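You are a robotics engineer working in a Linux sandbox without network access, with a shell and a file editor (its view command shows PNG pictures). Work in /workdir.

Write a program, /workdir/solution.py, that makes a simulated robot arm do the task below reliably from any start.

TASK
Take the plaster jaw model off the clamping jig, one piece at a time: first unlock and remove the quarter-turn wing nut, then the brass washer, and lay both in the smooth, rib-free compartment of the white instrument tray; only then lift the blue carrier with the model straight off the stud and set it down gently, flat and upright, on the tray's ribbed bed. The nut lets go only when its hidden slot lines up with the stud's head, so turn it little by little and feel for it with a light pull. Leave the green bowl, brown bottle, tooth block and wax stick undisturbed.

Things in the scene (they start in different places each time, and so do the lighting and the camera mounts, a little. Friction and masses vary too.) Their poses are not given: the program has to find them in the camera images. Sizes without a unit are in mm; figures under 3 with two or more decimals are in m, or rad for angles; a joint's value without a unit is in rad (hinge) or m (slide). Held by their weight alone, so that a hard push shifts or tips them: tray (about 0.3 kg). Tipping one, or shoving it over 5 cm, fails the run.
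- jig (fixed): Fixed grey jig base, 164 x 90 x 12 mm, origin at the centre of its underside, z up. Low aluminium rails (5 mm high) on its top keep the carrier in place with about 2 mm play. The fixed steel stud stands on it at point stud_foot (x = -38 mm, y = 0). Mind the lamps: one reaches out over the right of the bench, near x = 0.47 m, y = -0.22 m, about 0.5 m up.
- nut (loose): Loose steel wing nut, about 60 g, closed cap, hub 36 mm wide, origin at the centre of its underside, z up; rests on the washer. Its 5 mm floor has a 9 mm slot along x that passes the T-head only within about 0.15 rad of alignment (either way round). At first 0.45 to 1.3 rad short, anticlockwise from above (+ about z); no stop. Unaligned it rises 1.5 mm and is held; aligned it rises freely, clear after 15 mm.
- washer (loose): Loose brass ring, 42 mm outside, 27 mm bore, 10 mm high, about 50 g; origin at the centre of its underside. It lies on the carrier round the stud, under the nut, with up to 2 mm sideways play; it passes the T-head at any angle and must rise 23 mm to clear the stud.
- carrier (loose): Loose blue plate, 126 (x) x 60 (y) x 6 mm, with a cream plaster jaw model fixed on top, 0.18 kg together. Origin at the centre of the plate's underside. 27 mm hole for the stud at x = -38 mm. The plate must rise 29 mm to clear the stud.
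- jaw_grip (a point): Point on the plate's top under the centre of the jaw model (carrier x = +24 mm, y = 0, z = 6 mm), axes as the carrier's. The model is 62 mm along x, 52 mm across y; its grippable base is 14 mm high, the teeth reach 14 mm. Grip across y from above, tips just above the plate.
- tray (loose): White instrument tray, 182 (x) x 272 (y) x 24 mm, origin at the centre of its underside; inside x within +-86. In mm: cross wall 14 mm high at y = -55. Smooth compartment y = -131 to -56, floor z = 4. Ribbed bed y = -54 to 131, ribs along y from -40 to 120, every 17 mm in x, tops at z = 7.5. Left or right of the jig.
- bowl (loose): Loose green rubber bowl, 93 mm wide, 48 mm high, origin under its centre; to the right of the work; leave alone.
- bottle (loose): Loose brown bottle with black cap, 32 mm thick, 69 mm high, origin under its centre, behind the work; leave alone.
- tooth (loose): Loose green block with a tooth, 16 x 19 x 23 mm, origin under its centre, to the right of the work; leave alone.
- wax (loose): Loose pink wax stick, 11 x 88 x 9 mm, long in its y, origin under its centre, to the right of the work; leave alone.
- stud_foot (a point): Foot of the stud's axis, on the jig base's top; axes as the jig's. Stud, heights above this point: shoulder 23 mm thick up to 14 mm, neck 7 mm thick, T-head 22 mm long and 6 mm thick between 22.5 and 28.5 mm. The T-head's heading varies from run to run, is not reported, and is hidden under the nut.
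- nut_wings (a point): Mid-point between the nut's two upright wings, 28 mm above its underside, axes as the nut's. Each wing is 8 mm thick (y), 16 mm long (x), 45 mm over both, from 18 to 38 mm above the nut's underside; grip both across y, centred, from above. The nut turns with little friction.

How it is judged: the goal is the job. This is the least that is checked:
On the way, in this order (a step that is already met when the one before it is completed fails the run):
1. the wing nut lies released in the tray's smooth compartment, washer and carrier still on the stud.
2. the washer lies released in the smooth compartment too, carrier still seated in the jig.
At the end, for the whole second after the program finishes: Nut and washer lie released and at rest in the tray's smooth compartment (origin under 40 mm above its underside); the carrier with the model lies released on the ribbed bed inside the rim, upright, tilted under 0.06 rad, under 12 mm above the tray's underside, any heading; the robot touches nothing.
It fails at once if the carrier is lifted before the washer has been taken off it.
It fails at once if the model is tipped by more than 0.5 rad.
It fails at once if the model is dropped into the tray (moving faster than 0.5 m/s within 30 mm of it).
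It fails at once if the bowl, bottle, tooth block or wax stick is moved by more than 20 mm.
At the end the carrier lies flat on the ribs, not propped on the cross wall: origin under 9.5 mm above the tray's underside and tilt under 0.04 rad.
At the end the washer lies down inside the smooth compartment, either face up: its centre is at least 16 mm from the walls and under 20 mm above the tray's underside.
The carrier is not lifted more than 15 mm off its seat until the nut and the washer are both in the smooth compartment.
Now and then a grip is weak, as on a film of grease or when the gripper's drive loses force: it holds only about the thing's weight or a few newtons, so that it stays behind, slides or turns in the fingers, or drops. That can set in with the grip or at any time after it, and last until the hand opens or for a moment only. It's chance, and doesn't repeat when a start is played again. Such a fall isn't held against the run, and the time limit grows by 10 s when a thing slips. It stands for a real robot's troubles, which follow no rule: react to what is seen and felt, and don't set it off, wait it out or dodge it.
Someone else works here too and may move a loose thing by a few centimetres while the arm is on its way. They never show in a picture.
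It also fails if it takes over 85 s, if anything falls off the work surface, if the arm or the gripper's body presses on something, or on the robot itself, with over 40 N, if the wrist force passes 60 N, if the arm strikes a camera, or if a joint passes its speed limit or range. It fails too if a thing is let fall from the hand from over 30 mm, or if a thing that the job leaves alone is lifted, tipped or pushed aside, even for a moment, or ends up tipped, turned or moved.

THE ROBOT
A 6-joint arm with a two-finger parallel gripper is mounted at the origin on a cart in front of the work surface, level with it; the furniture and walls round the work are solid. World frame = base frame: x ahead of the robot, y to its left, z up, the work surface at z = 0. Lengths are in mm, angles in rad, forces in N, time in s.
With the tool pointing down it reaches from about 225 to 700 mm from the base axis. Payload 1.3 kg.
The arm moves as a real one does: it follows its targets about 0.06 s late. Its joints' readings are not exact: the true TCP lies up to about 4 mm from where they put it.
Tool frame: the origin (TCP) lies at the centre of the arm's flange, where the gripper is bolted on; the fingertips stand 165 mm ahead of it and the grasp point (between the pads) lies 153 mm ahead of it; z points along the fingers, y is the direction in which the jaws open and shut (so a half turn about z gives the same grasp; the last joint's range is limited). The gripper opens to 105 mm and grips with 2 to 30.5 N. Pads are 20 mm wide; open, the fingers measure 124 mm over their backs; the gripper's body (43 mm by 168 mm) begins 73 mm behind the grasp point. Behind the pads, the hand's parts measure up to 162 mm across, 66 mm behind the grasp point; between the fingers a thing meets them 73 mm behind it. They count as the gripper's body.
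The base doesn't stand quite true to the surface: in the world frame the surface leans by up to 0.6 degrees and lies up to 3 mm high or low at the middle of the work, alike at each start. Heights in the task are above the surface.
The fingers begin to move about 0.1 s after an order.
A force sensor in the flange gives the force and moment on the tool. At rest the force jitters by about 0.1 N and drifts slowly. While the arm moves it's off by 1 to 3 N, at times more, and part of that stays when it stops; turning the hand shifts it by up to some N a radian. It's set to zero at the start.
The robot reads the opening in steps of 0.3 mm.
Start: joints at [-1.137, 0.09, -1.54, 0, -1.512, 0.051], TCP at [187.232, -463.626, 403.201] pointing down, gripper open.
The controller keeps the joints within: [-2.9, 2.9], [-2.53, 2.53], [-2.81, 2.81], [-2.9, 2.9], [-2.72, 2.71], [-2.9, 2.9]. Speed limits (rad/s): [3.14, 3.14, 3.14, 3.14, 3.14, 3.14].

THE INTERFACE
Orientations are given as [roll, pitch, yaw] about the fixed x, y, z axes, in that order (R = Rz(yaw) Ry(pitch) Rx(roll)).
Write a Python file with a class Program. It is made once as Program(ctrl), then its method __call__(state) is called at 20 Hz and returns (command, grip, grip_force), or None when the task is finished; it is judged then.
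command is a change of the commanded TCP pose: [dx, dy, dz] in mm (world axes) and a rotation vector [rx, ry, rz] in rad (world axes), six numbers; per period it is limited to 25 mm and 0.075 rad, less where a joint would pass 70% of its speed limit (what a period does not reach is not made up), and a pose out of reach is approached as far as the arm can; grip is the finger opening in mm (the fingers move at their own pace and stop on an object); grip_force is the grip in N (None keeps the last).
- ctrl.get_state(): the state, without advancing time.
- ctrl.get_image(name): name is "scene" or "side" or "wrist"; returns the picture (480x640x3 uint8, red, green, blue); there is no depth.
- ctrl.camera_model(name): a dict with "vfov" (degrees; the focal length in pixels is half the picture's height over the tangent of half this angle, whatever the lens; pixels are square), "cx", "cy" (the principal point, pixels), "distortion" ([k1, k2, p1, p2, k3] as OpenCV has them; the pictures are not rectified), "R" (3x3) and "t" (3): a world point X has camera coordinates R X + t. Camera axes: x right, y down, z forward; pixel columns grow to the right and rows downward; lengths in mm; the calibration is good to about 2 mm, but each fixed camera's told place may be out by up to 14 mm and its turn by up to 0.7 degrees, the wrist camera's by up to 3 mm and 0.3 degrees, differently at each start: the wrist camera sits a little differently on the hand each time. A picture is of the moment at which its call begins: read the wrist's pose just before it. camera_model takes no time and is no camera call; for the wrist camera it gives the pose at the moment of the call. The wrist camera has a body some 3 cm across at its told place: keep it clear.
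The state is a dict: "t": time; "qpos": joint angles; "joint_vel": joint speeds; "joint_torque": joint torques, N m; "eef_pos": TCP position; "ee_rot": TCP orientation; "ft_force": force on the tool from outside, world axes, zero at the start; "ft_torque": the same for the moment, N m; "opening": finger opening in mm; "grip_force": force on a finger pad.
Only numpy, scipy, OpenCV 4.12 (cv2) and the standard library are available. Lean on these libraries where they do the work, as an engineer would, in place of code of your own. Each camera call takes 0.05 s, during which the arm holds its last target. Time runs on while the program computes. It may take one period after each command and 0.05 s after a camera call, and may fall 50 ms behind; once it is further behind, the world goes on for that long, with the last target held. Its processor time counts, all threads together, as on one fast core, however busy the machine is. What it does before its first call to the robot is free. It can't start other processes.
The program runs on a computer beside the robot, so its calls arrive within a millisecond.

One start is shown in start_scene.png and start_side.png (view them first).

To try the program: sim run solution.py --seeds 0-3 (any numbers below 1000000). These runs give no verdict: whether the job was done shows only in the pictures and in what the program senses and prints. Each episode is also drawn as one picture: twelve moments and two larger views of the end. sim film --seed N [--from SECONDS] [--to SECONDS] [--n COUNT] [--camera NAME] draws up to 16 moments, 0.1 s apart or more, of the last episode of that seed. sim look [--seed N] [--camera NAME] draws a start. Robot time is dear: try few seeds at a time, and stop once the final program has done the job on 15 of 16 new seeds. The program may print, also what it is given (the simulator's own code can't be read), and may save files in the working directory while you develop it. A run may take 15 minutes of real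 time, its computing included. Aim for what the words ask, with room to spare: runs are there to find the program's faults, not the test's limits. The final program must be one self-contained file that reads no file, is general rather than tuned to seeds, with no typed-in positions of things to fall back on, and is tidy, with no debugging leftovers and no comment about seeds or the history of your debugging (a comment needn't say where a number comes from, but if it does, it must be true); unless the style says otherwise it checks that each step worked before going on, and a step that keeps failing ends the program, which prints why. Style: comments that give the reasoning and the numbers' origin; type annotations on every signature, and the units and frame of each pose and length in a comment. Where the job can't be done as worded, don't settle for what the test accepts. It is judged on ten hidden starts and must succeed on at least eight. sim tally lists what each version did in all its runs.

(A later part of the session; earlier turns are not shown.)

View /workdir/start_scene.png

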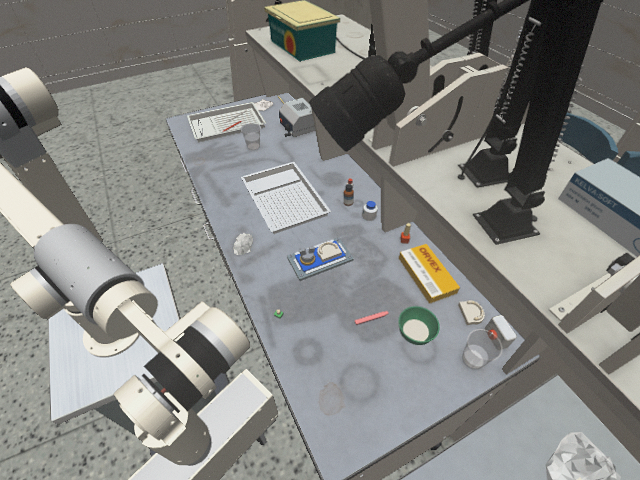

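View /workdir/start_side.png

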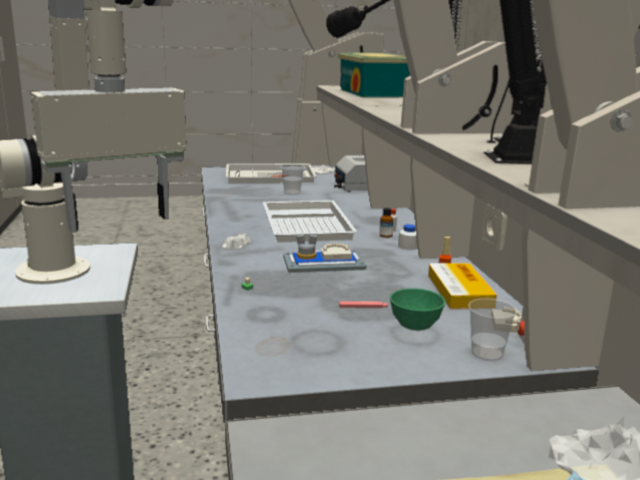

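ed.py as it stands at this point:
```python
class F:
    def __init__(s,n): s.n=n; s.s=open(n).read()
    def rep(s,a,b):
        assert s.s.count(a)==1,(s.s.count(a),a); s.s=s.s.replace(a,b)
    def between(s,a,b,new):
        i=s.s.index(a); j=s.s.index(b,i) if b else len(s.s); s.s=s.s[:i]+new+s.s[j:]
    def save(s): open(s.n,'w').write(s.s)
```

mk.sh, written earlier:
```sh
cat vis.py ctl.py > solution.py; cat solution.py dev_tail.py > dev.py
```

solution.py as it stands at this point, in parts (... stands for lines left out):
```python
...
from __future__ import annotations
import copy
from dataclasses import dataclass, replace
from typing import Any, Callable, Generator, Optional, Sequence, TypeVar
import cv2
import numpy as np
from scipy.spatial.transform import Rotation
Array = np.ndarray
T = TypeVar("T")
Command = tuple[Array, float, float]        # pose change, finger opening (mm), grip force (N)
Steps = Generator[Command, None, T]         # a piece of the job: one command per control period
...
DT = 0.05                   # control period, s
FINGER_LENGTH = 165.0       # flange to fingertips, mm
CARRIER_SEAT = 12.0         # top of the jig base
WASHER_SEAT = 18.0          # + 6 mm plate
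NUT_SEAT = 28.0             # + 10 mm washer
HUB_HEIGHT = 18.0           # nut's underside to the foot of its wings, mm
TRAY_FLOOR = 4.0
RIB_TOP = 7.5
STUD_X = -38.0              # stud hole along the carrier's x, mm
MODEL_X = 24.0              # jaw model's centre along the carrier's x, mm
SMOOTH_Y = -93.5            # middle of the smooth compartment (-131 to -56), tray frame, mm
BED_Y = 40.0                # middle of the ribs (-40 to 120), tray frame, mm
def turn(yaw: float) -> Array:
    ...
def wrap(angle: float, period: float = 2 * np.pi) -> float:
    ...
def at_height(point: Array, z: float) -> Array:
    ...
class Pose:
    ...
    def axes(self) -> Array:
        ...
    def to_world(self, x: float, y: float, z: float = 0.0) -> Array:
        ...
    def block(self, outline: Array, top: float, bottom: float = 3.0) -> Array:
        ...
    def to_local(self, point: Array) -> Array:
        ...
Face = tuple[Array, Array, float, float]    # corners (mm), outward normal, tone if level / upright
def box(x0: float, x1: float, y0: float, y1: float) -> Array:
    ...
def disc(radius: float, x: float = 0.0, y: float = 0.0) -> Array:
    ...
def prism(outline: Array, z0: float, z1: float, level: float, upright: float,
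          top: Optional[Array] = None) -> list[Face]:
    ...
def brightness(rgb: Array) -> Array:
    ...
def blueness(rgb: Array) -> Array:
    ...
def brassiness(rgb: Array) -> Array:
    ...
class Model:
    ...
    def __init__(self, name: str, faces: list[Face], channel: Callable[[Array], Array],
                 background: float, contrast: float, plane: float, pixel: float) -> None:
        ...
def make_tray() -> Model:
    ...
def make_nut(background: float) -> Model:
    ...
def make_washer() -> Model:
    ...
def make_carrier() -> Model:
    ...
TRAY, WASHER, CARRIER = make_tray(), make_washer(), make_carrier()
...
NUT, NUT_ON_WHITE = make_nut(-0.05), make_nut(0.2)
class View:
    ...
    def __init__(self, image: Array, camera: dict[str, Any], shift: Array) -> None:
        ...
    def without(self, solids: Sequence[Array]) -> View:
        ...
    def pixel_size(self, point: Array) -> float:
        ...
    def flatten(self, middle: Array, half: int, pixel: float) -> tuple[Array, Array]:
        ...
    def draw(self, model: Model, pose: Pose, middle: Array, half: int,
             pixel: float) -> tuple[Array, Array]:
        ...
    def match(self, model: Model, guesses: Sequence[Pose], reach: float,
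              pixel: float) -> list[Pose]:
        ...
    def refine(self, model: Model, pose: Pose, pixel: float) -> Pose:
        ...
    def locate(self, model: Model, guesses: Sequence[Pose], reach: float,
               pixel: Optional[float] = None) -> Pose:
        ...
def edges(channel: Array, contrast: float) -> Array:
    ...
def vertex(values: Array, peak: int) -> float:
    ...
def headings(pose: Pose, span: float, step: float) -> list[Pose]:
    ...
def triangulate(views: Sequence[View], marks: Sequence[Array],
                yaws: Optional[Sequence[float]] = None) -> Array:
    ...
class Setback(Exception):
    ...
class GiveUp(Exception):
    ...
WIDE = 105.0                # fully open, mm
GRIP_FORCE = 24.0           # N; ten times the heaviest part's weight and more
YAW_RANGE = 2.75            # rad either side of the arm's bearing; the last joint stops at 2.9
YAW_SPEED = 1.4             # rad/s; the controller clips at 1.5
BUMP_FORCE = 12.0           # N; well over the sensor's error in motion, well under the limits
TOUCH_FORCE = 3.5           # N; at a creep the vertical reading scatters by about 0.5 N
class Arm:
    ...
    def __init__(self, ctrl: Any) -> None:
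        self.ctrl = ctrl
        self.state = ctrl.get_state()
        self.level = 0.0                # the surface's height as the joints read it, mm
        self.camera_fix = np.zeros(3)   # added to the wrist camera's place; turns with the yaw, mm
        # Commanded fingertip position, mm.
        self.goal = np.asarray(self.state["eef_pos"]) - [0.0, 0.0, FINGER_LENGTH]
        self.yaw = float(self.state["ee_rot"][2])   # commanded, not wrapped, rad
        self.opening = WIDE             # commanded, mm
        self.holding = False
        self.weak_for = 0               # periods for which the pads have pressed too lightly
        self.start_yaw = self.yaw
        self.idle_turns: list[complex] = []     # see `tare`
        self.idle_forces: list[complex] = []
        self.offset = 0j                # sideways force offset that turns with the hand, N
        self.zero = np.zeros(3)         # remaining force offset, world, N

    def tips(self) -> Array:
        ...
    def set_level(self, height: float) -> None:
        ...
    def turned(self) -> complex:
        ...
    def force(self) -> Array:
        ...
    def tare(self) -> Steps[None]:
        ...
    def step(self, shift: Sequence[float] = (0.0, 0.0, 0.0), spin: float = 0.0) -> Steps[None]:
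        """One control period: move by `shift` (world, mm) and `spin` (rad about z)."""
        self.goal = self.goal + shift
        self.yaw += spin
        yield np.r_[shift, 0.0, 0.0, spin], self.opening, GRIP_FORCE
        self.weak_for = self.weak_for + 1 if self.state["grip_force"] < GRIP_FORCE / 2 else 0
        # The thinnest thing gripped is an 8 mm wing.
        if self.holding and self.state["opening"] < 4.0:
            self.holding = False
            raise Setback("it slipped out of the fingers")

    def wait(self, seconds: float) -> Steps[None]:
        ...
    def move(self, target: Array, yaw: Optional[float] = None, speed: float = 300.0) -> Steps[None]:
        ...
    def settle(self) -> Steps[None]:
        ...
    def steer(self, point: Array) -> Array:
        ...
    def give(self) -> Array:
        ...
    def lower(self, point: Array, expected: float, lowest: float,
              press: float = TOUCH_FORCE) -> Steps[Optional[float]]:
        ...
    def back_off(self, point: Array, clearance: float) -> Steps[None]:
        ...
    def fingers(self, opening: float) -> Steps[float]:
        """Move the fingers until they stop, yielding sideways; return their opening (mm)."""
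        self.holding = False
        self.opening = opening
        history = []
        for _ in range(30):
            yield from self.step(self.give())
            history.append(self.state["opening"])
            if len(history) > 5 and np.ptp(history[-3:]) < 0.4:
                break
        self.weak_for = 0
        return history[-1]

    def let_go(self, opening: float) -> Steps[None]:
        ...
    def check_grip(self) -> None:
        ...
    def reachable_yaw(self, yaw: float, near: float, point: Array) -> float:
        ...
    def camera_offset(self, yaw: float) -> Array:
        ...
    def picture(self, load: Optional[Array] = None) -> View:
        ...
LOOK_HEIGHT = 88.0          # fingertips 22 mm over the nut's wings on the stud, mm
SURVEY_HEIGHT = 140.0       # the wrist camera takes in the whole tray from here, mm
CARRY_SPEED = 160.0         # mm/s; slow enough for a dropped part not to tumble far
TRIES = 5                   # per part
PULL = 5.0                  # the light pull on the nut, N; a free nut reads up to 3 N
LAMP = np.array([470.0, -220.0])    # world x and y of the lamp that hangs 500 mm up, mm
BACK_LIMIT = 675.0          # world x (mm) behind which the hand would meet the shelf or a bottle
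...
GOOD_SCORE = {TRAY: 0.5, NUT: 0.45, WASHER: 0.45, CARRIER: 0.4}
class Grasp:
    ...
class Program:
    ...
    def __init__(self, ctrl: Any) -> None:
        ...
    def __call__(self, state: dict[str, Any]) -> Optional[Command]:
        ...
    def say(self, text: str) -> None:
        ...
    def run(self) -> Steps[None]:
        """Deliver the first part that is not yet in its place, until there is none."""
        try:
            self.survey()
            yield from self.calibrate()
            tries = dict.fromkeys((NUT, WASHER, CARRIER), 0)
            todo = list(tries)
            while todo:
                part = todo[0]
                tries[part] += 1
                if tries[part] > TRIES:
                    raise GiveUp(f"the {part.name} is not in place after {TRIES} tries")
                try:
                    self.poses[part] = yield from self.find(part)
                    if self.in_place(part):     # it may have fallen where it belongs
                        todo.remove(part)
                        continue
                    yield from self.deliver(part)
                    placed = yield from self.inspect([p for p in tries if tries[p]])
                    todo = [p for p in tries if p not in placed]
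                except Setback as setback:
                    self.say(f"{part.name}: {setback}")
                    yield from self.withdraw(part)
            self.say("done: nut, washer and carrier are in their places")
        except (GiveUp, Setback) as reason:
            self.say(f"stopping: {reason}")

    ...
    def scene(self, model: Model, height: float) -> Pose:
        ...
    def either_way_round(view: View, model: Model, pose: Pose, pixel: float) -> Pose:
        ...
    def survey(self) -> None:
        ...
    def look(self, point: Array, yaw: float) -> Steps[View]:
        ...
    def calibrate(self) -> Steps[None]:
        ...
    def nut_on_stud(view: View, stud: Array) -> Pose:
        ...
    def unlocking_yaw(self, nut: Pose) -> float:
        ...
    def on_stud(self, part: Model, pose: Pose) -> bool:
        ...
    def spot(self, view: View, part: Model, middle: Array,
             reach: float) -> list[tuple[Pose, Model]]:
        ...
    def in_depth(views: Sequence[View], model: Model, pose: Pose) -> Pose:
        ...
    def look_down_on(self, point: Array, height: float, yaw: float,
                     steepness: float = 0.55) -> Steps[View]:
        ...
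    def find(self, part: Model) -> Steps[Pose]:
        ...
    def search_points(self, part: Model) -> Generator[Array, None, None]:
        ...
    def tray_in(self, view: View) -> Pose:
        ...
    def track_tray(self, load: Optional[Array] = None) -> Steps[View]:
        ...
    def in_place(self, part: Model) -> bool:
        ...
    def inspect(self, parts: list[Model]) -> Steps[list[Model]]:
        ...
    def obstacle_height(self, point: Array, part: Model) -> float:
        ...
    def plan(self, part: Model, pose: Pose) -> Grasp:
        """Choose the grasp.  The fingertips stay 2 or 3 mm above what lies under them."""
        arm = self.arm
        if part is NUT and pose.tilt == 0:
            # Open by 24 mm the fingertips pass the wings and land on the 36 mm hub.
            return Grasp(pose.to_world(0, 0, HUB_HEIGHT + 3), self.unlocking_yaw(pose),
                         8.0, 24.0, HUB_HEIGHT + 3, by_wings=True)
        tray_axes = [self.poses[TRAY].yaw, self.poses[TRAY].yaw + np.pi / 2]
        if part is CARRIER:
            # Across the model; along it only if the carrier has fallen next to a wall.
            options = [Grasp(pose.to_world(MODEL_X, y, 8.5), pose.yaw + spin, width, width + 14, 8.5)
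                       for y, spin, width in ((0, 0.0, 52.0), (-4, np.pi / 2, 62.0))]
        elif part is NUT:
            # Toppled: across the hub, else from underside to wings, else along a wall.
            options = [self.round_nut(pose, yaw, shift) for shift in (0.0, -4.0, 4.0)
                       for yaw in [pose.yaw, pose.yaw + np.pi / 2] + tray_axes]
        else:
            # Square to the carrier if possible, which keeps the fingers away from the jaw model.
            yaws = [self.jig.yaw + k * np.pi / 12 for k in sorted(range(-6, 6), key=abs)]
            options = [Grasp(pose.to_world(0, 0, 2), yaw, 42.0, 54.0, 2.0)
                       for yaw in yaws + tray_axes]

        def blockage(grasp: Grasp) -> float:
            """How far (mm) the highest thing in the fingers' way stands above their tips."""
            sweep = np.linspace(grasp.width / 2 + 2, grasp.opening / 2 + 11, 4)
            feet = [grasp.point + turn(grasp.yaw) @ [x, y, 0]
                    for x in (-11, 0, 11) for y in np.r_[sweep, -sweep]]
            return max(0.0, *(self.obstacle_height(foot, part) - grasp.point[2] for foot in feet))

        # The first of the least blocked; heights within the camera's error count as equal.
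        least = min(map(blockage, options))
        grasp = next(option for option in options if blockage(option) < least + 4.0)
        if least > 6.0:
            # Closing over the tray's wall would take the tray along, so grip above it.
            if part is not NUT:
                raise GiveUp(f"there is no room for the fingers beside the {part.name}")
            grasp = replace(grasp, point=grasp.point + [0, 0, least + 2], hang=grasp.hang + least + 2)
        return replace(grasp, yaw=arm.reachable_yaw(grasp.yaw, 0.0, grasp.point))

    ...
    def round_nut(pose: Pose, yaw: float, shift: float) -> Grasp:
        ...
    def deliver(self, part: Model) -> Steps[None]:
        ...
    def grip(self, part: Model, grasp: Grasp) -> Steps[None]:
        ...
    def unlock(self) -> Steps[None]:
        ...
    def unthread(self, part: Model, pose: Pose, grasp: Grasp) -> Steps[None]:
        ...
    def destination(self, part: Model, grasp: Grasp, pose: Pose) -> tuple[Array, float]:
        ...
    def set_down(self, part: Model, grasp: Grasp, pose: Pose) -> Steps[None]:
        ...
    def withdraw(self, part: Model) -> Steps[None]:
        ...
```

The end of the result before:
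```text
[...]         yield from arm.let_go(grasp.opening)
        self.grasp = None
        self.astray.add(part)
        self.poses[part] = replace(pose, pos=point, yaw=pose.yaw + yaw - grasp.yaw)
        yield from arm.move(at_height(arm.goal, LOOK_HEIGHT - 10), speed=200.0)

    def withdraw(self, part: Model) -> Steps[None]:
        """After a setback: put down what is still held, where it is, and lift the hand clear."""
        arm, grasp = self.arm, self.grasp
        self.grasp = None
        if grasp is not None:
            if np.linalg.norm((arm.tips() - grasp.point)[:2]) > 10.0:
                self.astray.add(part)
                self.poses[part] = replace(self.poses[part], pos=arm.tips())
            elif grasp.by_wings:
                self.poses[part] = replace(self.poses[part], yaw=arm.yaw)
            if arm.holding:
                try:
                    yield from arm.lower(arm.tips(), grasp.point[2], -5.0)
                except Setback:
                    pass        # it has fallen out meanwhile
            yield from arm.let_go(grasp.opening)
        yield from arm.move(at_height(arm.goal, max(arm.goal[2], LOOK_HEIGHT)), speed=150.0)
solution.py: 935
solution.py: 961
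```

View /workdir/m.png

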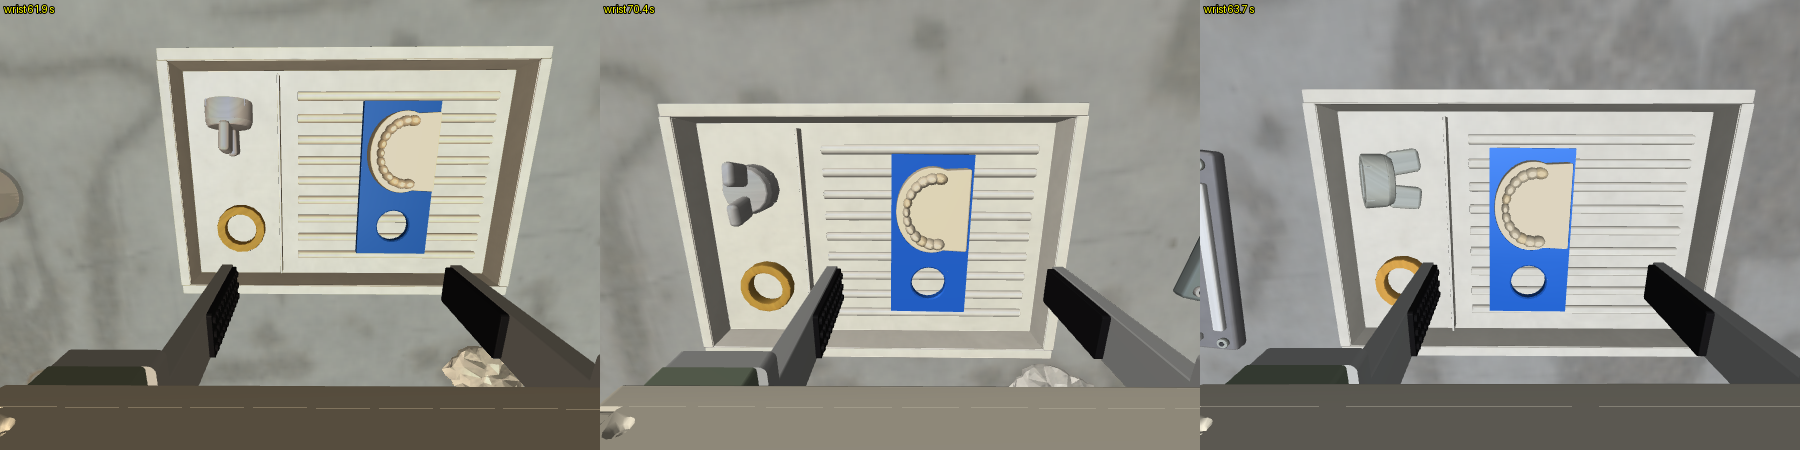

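```bash
cd /workdir; python3 - <<'E'
from ed import F
f=F('ctl.py')
f.rep('''        self.holding = False
        self.weak_for = 0 ''','''        self.holding = False
        self.held_width = 0.0           # opening at which the fingers last stopped, mm
        self.weak_for = 0 ''')
f.rep('''        # The thinnest thing gripped is an 8 mm wing.
        if self.holding and self.state["opening"] < 4.0:''','''        if self.holding and self.state["opening"] < self.held_width / 2:''')
f.rep('''        self.weak_for = 0
        return history[-1]''','''        self.weak_for = 0
        self.held_width = history[-1]
        return self.held_width''')
f.rep('''            return max(0.0, *(self.obstacle_height(foot, part) - grasp.point[2] for foot in feet))''',
'''            heights = [self.obstacle_height(foot, part) for foot in feet]
            # The part may be seen a few mm too low, but it does not lie below the ground.
            return max(0.0, max(heights) - max(grasp.point[2], min(min(heights), TRAY_FLOOR) + 2))''')
f.rep('''            options = [Grasp(pose.to_world(MODEL_X, y, 8.5), pose.yaw + spin, width, width + 14, 8.5)
                       for y, spin, width in ((0, 0.0, 52.0), (-4, np.pi / 2, 62.0))]''','''            options = [Grasp(pose.to_world(MODEL_X, 0, 8.5), pose.yaw, 52.0, 66.0, 8.5),
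                       Grasp(pose.to_world(MODEL_X, -4, 8.5), pose.yaw + np.pi / 2, 62.0, 76.0, 8.5)]''')
f.rep('''                       Grasp(pose.to_world(MODEL_X, -4, 8.5), pose.yaw + np.pi / 2, 62.0, 76.0, 8.5)]''','''                       Grasp(pose.to_world(MODEL_X, -4, 8.5), pose.yaw + np.pi / 2,
                             62.0, 76.0, 8.5)]''')
f.rep('''            grasp = replace(grasp, point=grasp.point + [0, 0, least + 2], hang=grasp.hang + least + 2)''','''            rise = least + 2.0
            grasp = replace(grasp, point=grasp.point + [0, 0, rise], hang=grasp.hang + rise)''')
f.rep('''            self.say("done: nut, washer and carrier are in their places")''','''            places = {p.name: self.poses[TRAY].to_local(self.poses[p].pos) for p in tries}
            self.say("done; in the tray's frame (mm): " + ", ".join(
                f"{name} ({x:.0f}, {y:.0f})" for name, (x, y, _) in places.items()))''')
f.save()
E
sh mk.sh; awk 'length>100{print FILENAME": "FNR}' solution.py; sed -n '575,900p' solution.py; python3 - <<'E'
import ast
t=ast.parse(open('/workdir/solution.py').read())
for n in ast.walk(t):
    if isinstance(n,ast.FunctionDef):
        if n.returns is None or any(a.annotation is None and a.arg!='self' for a in n.args.args): print('unannotated',n.name)
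E
```

```text
        """Level offset (world, mm) from the fingertips to the wrist camera at `yaw`."""
        camera = self.ctrl.camera_model("wrist")
        state = self.ctrl.get_state()
        offset = -np.asarray(camera["R"]).T @ camera["t"] - state["eef_pos"]
        return at_height(turn(yaw - state["ee_rot"][2]) @ offset, 0.0)

    def picture(self, load: Optional[Array] = None) -> View:
        """A wrist picture with the hand, and the corners `load` (tool frame, mm), masked out."""
        state = self.ctrl.get_state()
        camera = self.ctrl.camera_model("wrist")
        shift = turn(state["ee_rot"][2]) @ self.camera_fix
        view = View(self.ctrl.get_image("wrist"), camera, shift)
        axes = Rotation.from_euler("xyz", state["ee_rot"]).as_matrix()
        gap = state["opening"] / 2
        # The fingers with 2 mm to spare; the gripper's body fills the picture below row 374.
        finger = np.array([[x, gap + y, z] for x in (-12, 12)
                           for y, z in ((-2, 167), (9, 167), (-2, 100), (16, 100))])
        solids = [finger, finger * [1, -1, 1]] + ([] if load is None else [load])
        view.free[374:] = 0
        return view.without([solid @ axes.T + state["eef_pos"] + shift for solid in solids])


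# ---------------------------------------------------------------------------------------------
# The job
# ---------------------------------------------------------------------------------------------
LOOK_HEIGHT = 88.0          # fingertips 22 mm over the nut's wings on the stud, mm
SURVEY_HEIGHT = 140.0       # the wrist camera takes in the whole tray from here, mm
CARRY_SPEED = 160.0         # mm/s; slow enough for a dropped part not to tumble far
TRIES = 5                   # per part
PULL = 5.0                  # the light pull on the nut, N; a free nut reads up to 3 N
LAMP = np.array([470.0, -220.0])    # world x and y of the lamp that hangs 500 mm up, mm
BACK_LIMIT = 675.0          # world x (mm) behind which the hand would meet the shelf or a bottle
# Least score that counts as seen; the thing itself scores 0.55 to 0.9.
GOOD_SCORE = {TRAY: 0.5, NUT: 0.45, WASHER: 0.45, CARRIER: 0.4}


@dataclass(frozen=True)
class Grasp:
    """How a part is taken."""
    point: Array            # fingertips when they close, world x and y and height, mm
    yaw: float              # rad, or a half turn from it
    width: float            # of the part between the pads, mm
    opening: float          # on the way down and for letting go, mm
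    hang: float             # how far the part's lowest point is below the fingertips, mm
    by_wings: bool = False  # the nut's wings, with the fingertips over its hub


class Program:
    """Called at 20 Hz; the job itself is the generator `run`."""

    def __init__(self, ctrl: Any) -> None:
        self.ctrl = ctrl
        self.arm = Arm(ctrl)
        self.poses: dict[Model, Pose] = {}  # where each thing was last seen, or let go
        self.jig = Pose(np.zeros(3))        # the seated carrier's pose, once it has been seen
        self.stud = np.zeros(3)             # a point of the stud's axis, world, mm
        self.astray: set[Model] = set()     # parts that are not known to be on their seat
        self.grasp: Optional[Grasp] = None  # the one in use
        self.steps = self.run()

    def __call__(self, state: dict[str, Any]) -> Optional[Command]:
        self.arm.state = state
        return next(self.steps, None)

    def say(self, text: str) -> None:
        """Print a line of the log."""
        print(f"[{self.arm.state['t']:5.1f} s] {text}")

    def run(self) -> Steps[None]:
        """Deliver the first part that is not yet in its place, until there is none."""
        try:
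            self.survey()
            yield from self.calibrate()
            tries = dict.fromkeys((NUT, WASHER, CARRIER), 0)
            todo = list(tries)
            while todo:
                part = todo[0]
                tries[part] += 1
                if tries[part] > TRIES:
                    raise GiveUp(f"the {part.name} is not in place after {TRIES} tries")
                try:
                    self.poses[part] = yield from self.find(part)
                    if self.in_place(part):     # it may have fallen where it belongs
                        todo.remove(part)
                        continue
                    yield from self.deliver(part)
                    placed = yield from self.inspect([p for p in tries if tries[p]])
                    todo = [p for p in tries if p not in placed]
                except Setback as setback:
                    self.say(f"{part.name}: {setback}")
                    yield from self.withdraw(part)
            places = {p.name: self.poses[TRAY].to_local(self.poses[p].pos) for p in tries}
            self.say("done; in the tray's frame (mm): " + ", ".join(
                f"{name} ({x:.0f}, {y:.0f})" for name, (x, y, _) in places.items()))
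        except (GiveUp, Setback) as reason:
            self.say(f"stopping: {reason}")

    # ---- looking ------------------------------------------------------------------------------
    def scene(self, model: Model, height: float) -> Pose:
        """Search all that the arm can reach in the scene camera; good to about 25 mm."""
        view = View(self.ctrl.get_image("scene"), self.ctrl.camera_model("scene"), np.zeros(3))
        middle = Pose(np.array([460.0, 0.0, height]))   # halfway through the arm's reach
        guesses = [middle] if model is WASHER else headings(middle, np.pi, 14.0 / model.radius)
        return self.either_way_round(view, model, view.locate(model, guesses, 520.0, 2.2), 2.2)

    @staticmethod
    def either_way_round(view: View, model: Model, pose: Pose, pixel: float) -> Pose:
        """A rectangle's outline fits turned by half a turn too; only its inside tells."""
        flipped = view.refine(model, replace(pose, yaw=wrap(pose.yaw + np.pi)), pixel)
        return max(pose, flipped, key=lambda p: p.score)

    def survey(self) -> None:
        """Find the carrier and the tray roughly, before the arm hides them."""
        for model, height in ((CARRIER, CARRIER_SEAT), (TRAY, 0.0)):
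            self.poses[model] = self.scene(model, height)
            if self.poses[model].score < GOOD_SCORE[model]:
                raise GiveUp(f"the scene camera does not show the {model.name}")

    def look(self, point: Array, yaw: float) -> Steps[View]:
        """Take the fingertips to `point` (mm) and `yaw` (rad), and a picture from there."""
        yield from self.arm.move(point, yaw)
        yield from self.arm.settle()
        return self.arm.picture()

    def calibrate(self) -> Steps[None]:
        """Go to the jig and measure it, and the wrist camera's error with it.

        The camera's told place is out by about as much as the pads overlap the nut's wings.
        That error turns with the hand and the carrier does not, so pictures at different yaws
        separate the two; one from straight above fixes the height."""
        arm = self.arm
        carrier = self.poses[CARRIER]
        # Swing in at 330 mm from the base: that passes about 170 mm inside the lamp.
        bearing = np.arctan2(LAMP[1], LAMP[0])
        yield from arm.move(turn(bearing) @ [330.0, 0.0, 170.0], bearing, speed=400.0)
        yield from arm.move(turn(bearing + 0.4) @ [350.0, 0.0, 130.0], carrier.yaw / 2, speed=400.0)
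        yaw = arm.reachable_yaw(carrier.yaw, 0.0, carrier.pos)
        view = yield from self.look(
            at_height(carrier.to_world(STUD_X, 0), LOOK_HEIGHT + 10) - arm.camera_offset(yaw), yaw)
        yield from arm.tare()
        carrier = view.locate(CARRIER, headings(carrier, 0.15, 0.05), 50.0)
        carrier = self.either_way_round(view, CARRIER, carrier, CARRIER.pixel)
        views, yaws, sights = [view], [yaw], [carrier]
        nut = self.nut_on_stud(view, carrier.to_world(STUD_X, 0))
        # The last picture is at the yaw of the grasp, and the one before a quarter turn away.
        final = self.unlocking_yaw(nut)
        for yaw in (final + np.pi / 2 if final < yaw + 0.3 else final - np.pi / 2, final):
            view = yield from self.look(at_height(nut.pos, LOOK_HEIGHT), yaw)
            yield from arm.tare()
            views.append(view)
            yaws.append(yaw)
            sights.append(view.locate(CARRIER, [carrier], 12.0))
        fit = triangulate(views, [s.to_world(0, 0, CARRIER.plane) for s in sights], yaws)
        arm.camera_fix = np.array([fit[3], fit[4], WASHER_SEAT - fit[2]])
        if min(s.score for s in sights) < GOOD_SCORE[CARRIER] or np.abs(arm.camera_fix).max() > 15:
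            raise GiveUp("the wrist camera's pictures of the carrier do not agree")
        self.jig = replace(carrier, pos=at_height(fit, CARRIER_SEAT))
        for view, yaw in zip(views, yaws):
            view.centre = view.centre + turn(yaw) @ arm.camera_fix
        nuts = [self.nut_on_stud(view, self.jig.to_world(STUD_X, 0)) for view in views[1:]]
        self.stud = np.mean([n.pos for n in nuts], axis=0)
        self.poses.update({CARRIER: self.jig, NUT: replace(nuts[-1], pos=self.stud),
                           WASHER: Pose(at_height(self.stud, WASHER_SEAT))})

    @staticmethod
    def nut_on_stud(view: View, stud: Array) -> Pose:
        """The seated nut's pose, given the stud's rough position (world, mm)."""
        return view.locate(NUT, headings(Pose(at_height(stud, NUT_SEAT)), np.pi / 2, 0.2), 7.0)

    def unlocking_yaw(self, nut: Pose) -> float:
        """The yaw (rad) for gripping the wings that centres the coming turn in the range."""
        return self.arm.reachable_yaw(nut.yaw, -0.4, nut.pos)

    def on_stud(self, part: Model, pose: Pose) -> bool:
        """Whether the part at `pose` is round the stud; the play is a few mm."""
        centre = pose.to_world(STUD_X if part is CARRIER else 0.0, 0.0)
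        return pose.tilt == 0 and np.linalg.norm((centre - self.stud)[:2]) < 8.0

    def spot(self, view: View, part: Model, middle: Array,
             reach: float) -> list[tuple[Pose, Model]]:
        """Candidates for a part that lies any way on a support within `reach` mm of `middle`
        (world, mm): the pose and the drawing that fitted, best first."""
        if part is WASHER:
            return [(view.locate(part, [Pose(middle)], reach), part)]
        if part is CARRIER:
            pose = view.locate(part, headings(Pose(middle), np.pi, 0.1), reach, 1.0)
            return [(self.either_way_round(view, part, pose, 1.0), part)]
        # A toppled nut rests on the hub's side, at one roll or another, or on the hub's edge and
        # both wings.  Its straight edges are easily taken for the tray's or the jig's, so those
        # are masked: all of the tray when looking on the bench, its walls when looking inside.
        upright = headings(Pose(middle), np.pi / 2, 0.26)
        on_side = [pose for roll in (np.pi / 2, 0.9, -0.9, 0.0) for pose in
                   headings(Pose(middle + [0, 0, 18], 0.0, np.pi / 2, roll), np.pi, 0.26)]
        on_wings = headings(Pose(middle + [0, 0, 24], 0.0, 2.05, np.pi / 2), np.pi, 0.26)
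        tray = self.poses[TRAY]
        jig = self.jig.block(box(-84, 84, -47, 47), 6.0, -10.0)
        walls = [tray.block(outline * side, 24.0) for side in (-1, 1)
                 for outline in (box(85, 99, -144, 144), box(-99, 99, 130, 144))]
        bench = view.without([jig, tray.block(box(-99, 99, -144, 144), 24.0)])
        inside = view.without([jig, tray.block(box(-86, 86, -57, -53), 14.0)] + walls)
        searches = [(view, NUT, upright), (bench, NUT, on_side), (bench, NUT, on_wings),
                    (view, NUT_ON_WHITE, upright), (inside, NUT_ON_WHITE, on_side),
                    (inside, NUT_ON_WHITE, on_wings)]
        found = [(where.locate(model, guesses, reach, 0.9), model)
                 for where, model, guesses in searches]
        return sorted(found, key=lambda item: (item[0].pos[0] > BACK_LIMIT, -item[0].score))

    @staticmethod
    def in_depth(views: Sequence[View], model: Model, pose: Pose) -> Pose:
        """`pose` with the height at which the views agree, and their mean score."""
        lift = np.array([0.0, 0.0, model.plane])
        for _ in range(2):
            sights = [view.locate(model, [pose], 12.0, max(model.pixel, 0.8)) for view in views]
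            pose = replace(max(sights, key=lambda s: s.score),
                           pos=triangulate(views, [s.pos + lift for s in sights]) - lift,
                           score=float(np.mean([s.score for s in sights])))
            if not -12.0 < pose.pos[2] < 55.0:      # nothing here could hold it at that height
                return replace(pose, score=0.0)
        return pose

    def look_down_on(self, point: Array, height: float, yaw: float,
                     steepness: float = 0.55) -> Steps[View]:
        """A picture of `point` (world, mm) with the fingertips at `height` (mm) and `yaw` (rad).
        A `steepness` of 0 puts the fingertips over the point and 1 the camera; by default it
        lies in the middle of what the hand leaves free."""
        tips = at_height(point, height) - steepness * self.arm.camera_offset(yaw)
        # Keep the wrist low near the lamp, and the hand low near the shelf behind the bench,
        # whose edge the fixed cameras put at x = 715 mm, z = 280 mm.
        if np.linalg.norm(tips[:2] - LAMP) < 170.0 or tips[0] > 600.0:
            tips[2] = LOOK_HEIGHT
        return (yield from self.look(tips, yaw))

    def find(self, part: Model) -> Steps[Pose]:
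        """Measure the part's pose, ending just above it."""
        arm = self.arm
        arm.opening = WIDE
        if part not in self.astray:
            seat = self.poses[part]
            grasp = self.plan(part, seat)
            view = yield from self.look(at_height(grasp.point, LOOK_HEIGHT), grasp.yaw)
            pose = (self.nut_on_stud(view, self.stud) if part is NUT
                    else view.locate(part, [seat], 8.0))
            if pose.score >= GOOD_SCORE[part] and np.linalg.norm(pose.pos - seat.pos) < 4.5:
                return pose
            self.astray.add(part)
        for middle in self.search_points(part):
            yaw = float(np.clip(arm.yaw, -0.8, 0.8))
            wide = yield from self.look_down_on(middle, SURVEY_HEIGHT, yaw)
            tray = self.tray_in(wide)
            if tray.score >= GOOD_SCORE[TRAY]:
                self.poses[TRAY] = tray
            pose = self.spot(wide, part, at_height(middle, TRAY_FLOOR), 120.0)[0][0]
            if pose.score < 0.75 * GOOD_SCORE[part] or pose.pos[0] > BACK_LIMIT:
                continue
            # Its height is not known.  Two close views, one steep and one slanted, give it.
            middle = at_height(pose.to_world(0, 0, part.plane), TRAY_FLOOR)
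            steep = yield from self.look_down_on(middle, LOOK_HEIGHT + 10, yaw, steepness=0.85)
            slanted = yield from self.look_down_on(middle, LOOK_HEIGHT, yaw, steepness=0.0)
            candidates = [c for view in (steep, slanted)
                          for c in self.spot(view, part, middle, 25.0)[:2]]
            pose = max((self.in_depth([steep, slanted], model, guess)
                        for guess, model in candidates), key=lambda p: p.score)
            if pose.score >= GOOD_SCORE[part]:
                return pose
        raise GiveUp(f"the {part.name} is nowhere to be seen")

    def search_points(self, part: Model) -> Generator[Array, None, None]:
        """Where to look for a lost part (world, mm), the likeliest place first."""
        yield self.poses[part].pos
        if part is not NUT:     # the grey nut is too small and plain for the scene camera
            seen = self.scene(part, CARRIER_SEAT)
            if seen.score >= GOOD_SCORE[part] and 300.0 < seen.pos[0] < BACK_LIMIT:
                yield seen.pos
        tray = self.poses[TRAY].pos
        yield from ((self.stud + tray) / 2, tray, self.stud)

    def tray_in(self, view: View) -> Pose:
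        """The tray's pose, allowing for the scene camera's error and a shove of some cm."""
        return view.locate(TRAY, headings(self.poses[TRAY], 0.35, 0.05), 80.0)

    def track_tray(self, load: Optional[Array] = None) -> Steps[View]:
        """Update the tray's pose with the wrist camera, for someone may have moved it.  If too
        little of it shows from here, go and look from higher up."""
        for _ in range(2):
            view = self.arm.picture(load)
            pose = self.tray_in(view)
            if pose.score >= GOOD_SCORE[TRAY]:
                self.poses[TRAY] = pose
                return view
            yield from self.look_down_on(self.poses[TRAY].pos, SURVEY_HEIGHT, self.arm.yaw)
        raise GiveUp("the tray is not to be seen")

    def in_place(self, part: Model) -> bool:
        """Whether the part, as last seen, lies where the task wants it."""
        tray, pose = self.poses[TRAY], self.poses[part]
        if part is CARRIER:
            # Clear of the bed's walls (x +-86, y -54 to 131), or it may be propped on one.
            corners = np.array([tray.to_local(pose.to_world(*c)) for c in box(-63, 63, -30, 30)])
            return bool((np.abs(corners[:, :2] - [0, 38.5]) < [86, 91]).all())
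        # Lying against a wall, its middle is a radius from it; 3 mm are allowed for the camera.
        x, y, _ = tray.to_local(pose.to_world(0, 0, 9))
        margin = 15.0 if part is NUT else 18.0
        return abs(x) < 86 - margin and abs(y - SMOOTH_Y) < 37.5 - margin

    def inspect(self, parts: list[Model]) -> Steps[list[Model]]:
        """Look at the tray from above; return those of `parts` that lie in their places."""
        arm = self.arm
        tray = self.poses[TRAY]
        arm.opening = WIDE
        yield from self.look_down_on(tray.to_world(0, -30 if CARRIER in parts else -70),
                                     SURVEY_HEIGHT - 20, arm.reachable_yaw(tray.yaw, 0.0, tray.pos))
        view = yield from self.track_tray()
        tray = self.poses[TRAY]
        placed = []
        for part in parts:
            middle = Pose(tray.to_world(0, SMOOTH_Y, TRAY_FLOOR))
            if part is CARRIER:
                middle = Pose(tray.to_world(0, BED_Y, RIB_TOP), self.poses[part].yaw)
                pose = view.locate(part, headings(middle, 0.4, 0.1), 60.0)
            elif part is NUT:
                pose = view.locate(NUT_ON_WHITE, headings(middle, np.pi / 2, 0.26), 75.0, 0.8)
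                if pose.score < 0.65:       # upright on white it scores 0.8 or so
                    pose = self.spot(view, part, middle.pos, 75.0)[0][0]
            else:
                pose = view.locate(part, [middle], 75.0)
            if pose.score >= GOOD_SCORE[part]:
```

```bash
cd /workdir; sim run solution.py --seeds 100-103 | grep -v drawn; sim run solution.py --seeds 104-107 | grep -v drawn
```

```text
seed 100: ran (52.09 s, 1.74 s of it while the program computed)
  peaks (forces smoothed over 0.04 s; joint_speed as a share of its limit): {'wrist_N': 5.13, 'joint_speed': 0.46}
  printed:
    [ 12.7 s] the nut came up after a turn of 0.36 rad
    [ 38.8 s] carrier: it slipped out of the fingers
    [ 50.4 s] done; in the tray's frame (mm): nut (-39, -93), washer (42, -91), carrier (0, 41)
seed 101: ran (44.38 s, 1.73 s of it while the program computed)
  peaks (forces smoothed over 0.04 s; joint_speed as a share of its limit): {'wrist_N': 5.54, 'joint_speed': 0.46}
  printed:
    [ 13.3 s] the nut came up after a turn of 0.36 rad
    [ 42.7 s] done; in the tray's frame (mm): nut (-40, -94), washer (42, -94), carrier (2, 40)
seed 102: stopped at 85.00 s: out of time (85.0 s, 5.28 s of it while the program computed)
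  peaks (forces smoothed over 0.04 s; joint_speed as a share of its limit): {'wrist_N': 5.58, 'joint_speed': 0.44}; upsets: ['tray was moved 26 mm at 13.4 s']
  printed:
    [ 12.8 s] the nut came up after a turn of 0.44 rad
    [ 40.3 s] washer: the tray does not stay put
    [ 65.1 s] washer: the tray does not stay put
seed 103: ran (44.92 s, 1.62 s of it while the program computed)
  peaks (forces smoothed over 0.04 s; joint_speed as a share of its limit): {'wrist_N': 6.05, 'joint_speed': 0.46}; upsets: ['tray was moved 18 mm at 2.0 s']
  printed:
    [ 14.0 s] the nut came up after a turn of 0.92 rad
    [ 43.2 s] done; in the tray's frame (mm): nut (-41, -94), washer (42, -94), carrier (2, 40)
4 run
seed 104: ran (47.16 s, 1.46 s of it while the program computed)
  peaks (forces smoothed over 0.04 s; joint_speed as a share of its limit): {'wrist_N': 4.53, 'joint_speed': 0.46}
  printed:
    [ 12.4 s] the nut came up after a turn of 0.26 rad
    [ 45.4 s] done; in the tray's frame (mm): nut (-38, -92), washer (41, -91), carrier (0, 42)
seed 105: ran (58.54 s, 1.64 s of it while the program computed)
  peaks (forces smoothed over 0.04 s; joint_speed as a share of its limit): {'wrist_N': 5.87, 'joint_speed': 0.46}; upsets: ['tray was moved 29 mm at 19.2 s']
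  printed:
    [ 11.1 s] nut: it slipped out of the fingers
    [ 18.4 s] the nut came up after a turn of 0.60 rad
    [ 30.5 s] washer: the pads press with only 6 N
    [ 56.9 s] done; in the tray's frame (mm): nut (-40, -92), washer (41, -90), carrier (0, 41)
seed 106: ran (45.33 s, 1.58 s of it while the program computed)
  peaks (forces smoothed over 0.04 s; joint_speed as a share of its limit): {'wrist_N': 5.39, 'joint_speed': 0.46}
  printed:
    [ 14.4 s] the nut came up after a turn of 1.02 rad
    [ 43.6 s] done; in the tray's frame (mm): nut (-39, -94), washer (42, -94), carrier (2, 40)
seed 107: ran (46.42 s, 1.52 s of it while the program computed)
  peaks (forces smoothed over 0.04 s; joint_speed as a share of its limit): {'wrist_N': 4.83, 'joint_speed': 0.46}
  printed:
    [ 11.8 s] the nut came up after a turn of 0.46 rad
    [ 44.8 s] done; in the tray's frame (mm): nut (-41, -92), washer (41, -90), carrier (0, 41)
4 run
```

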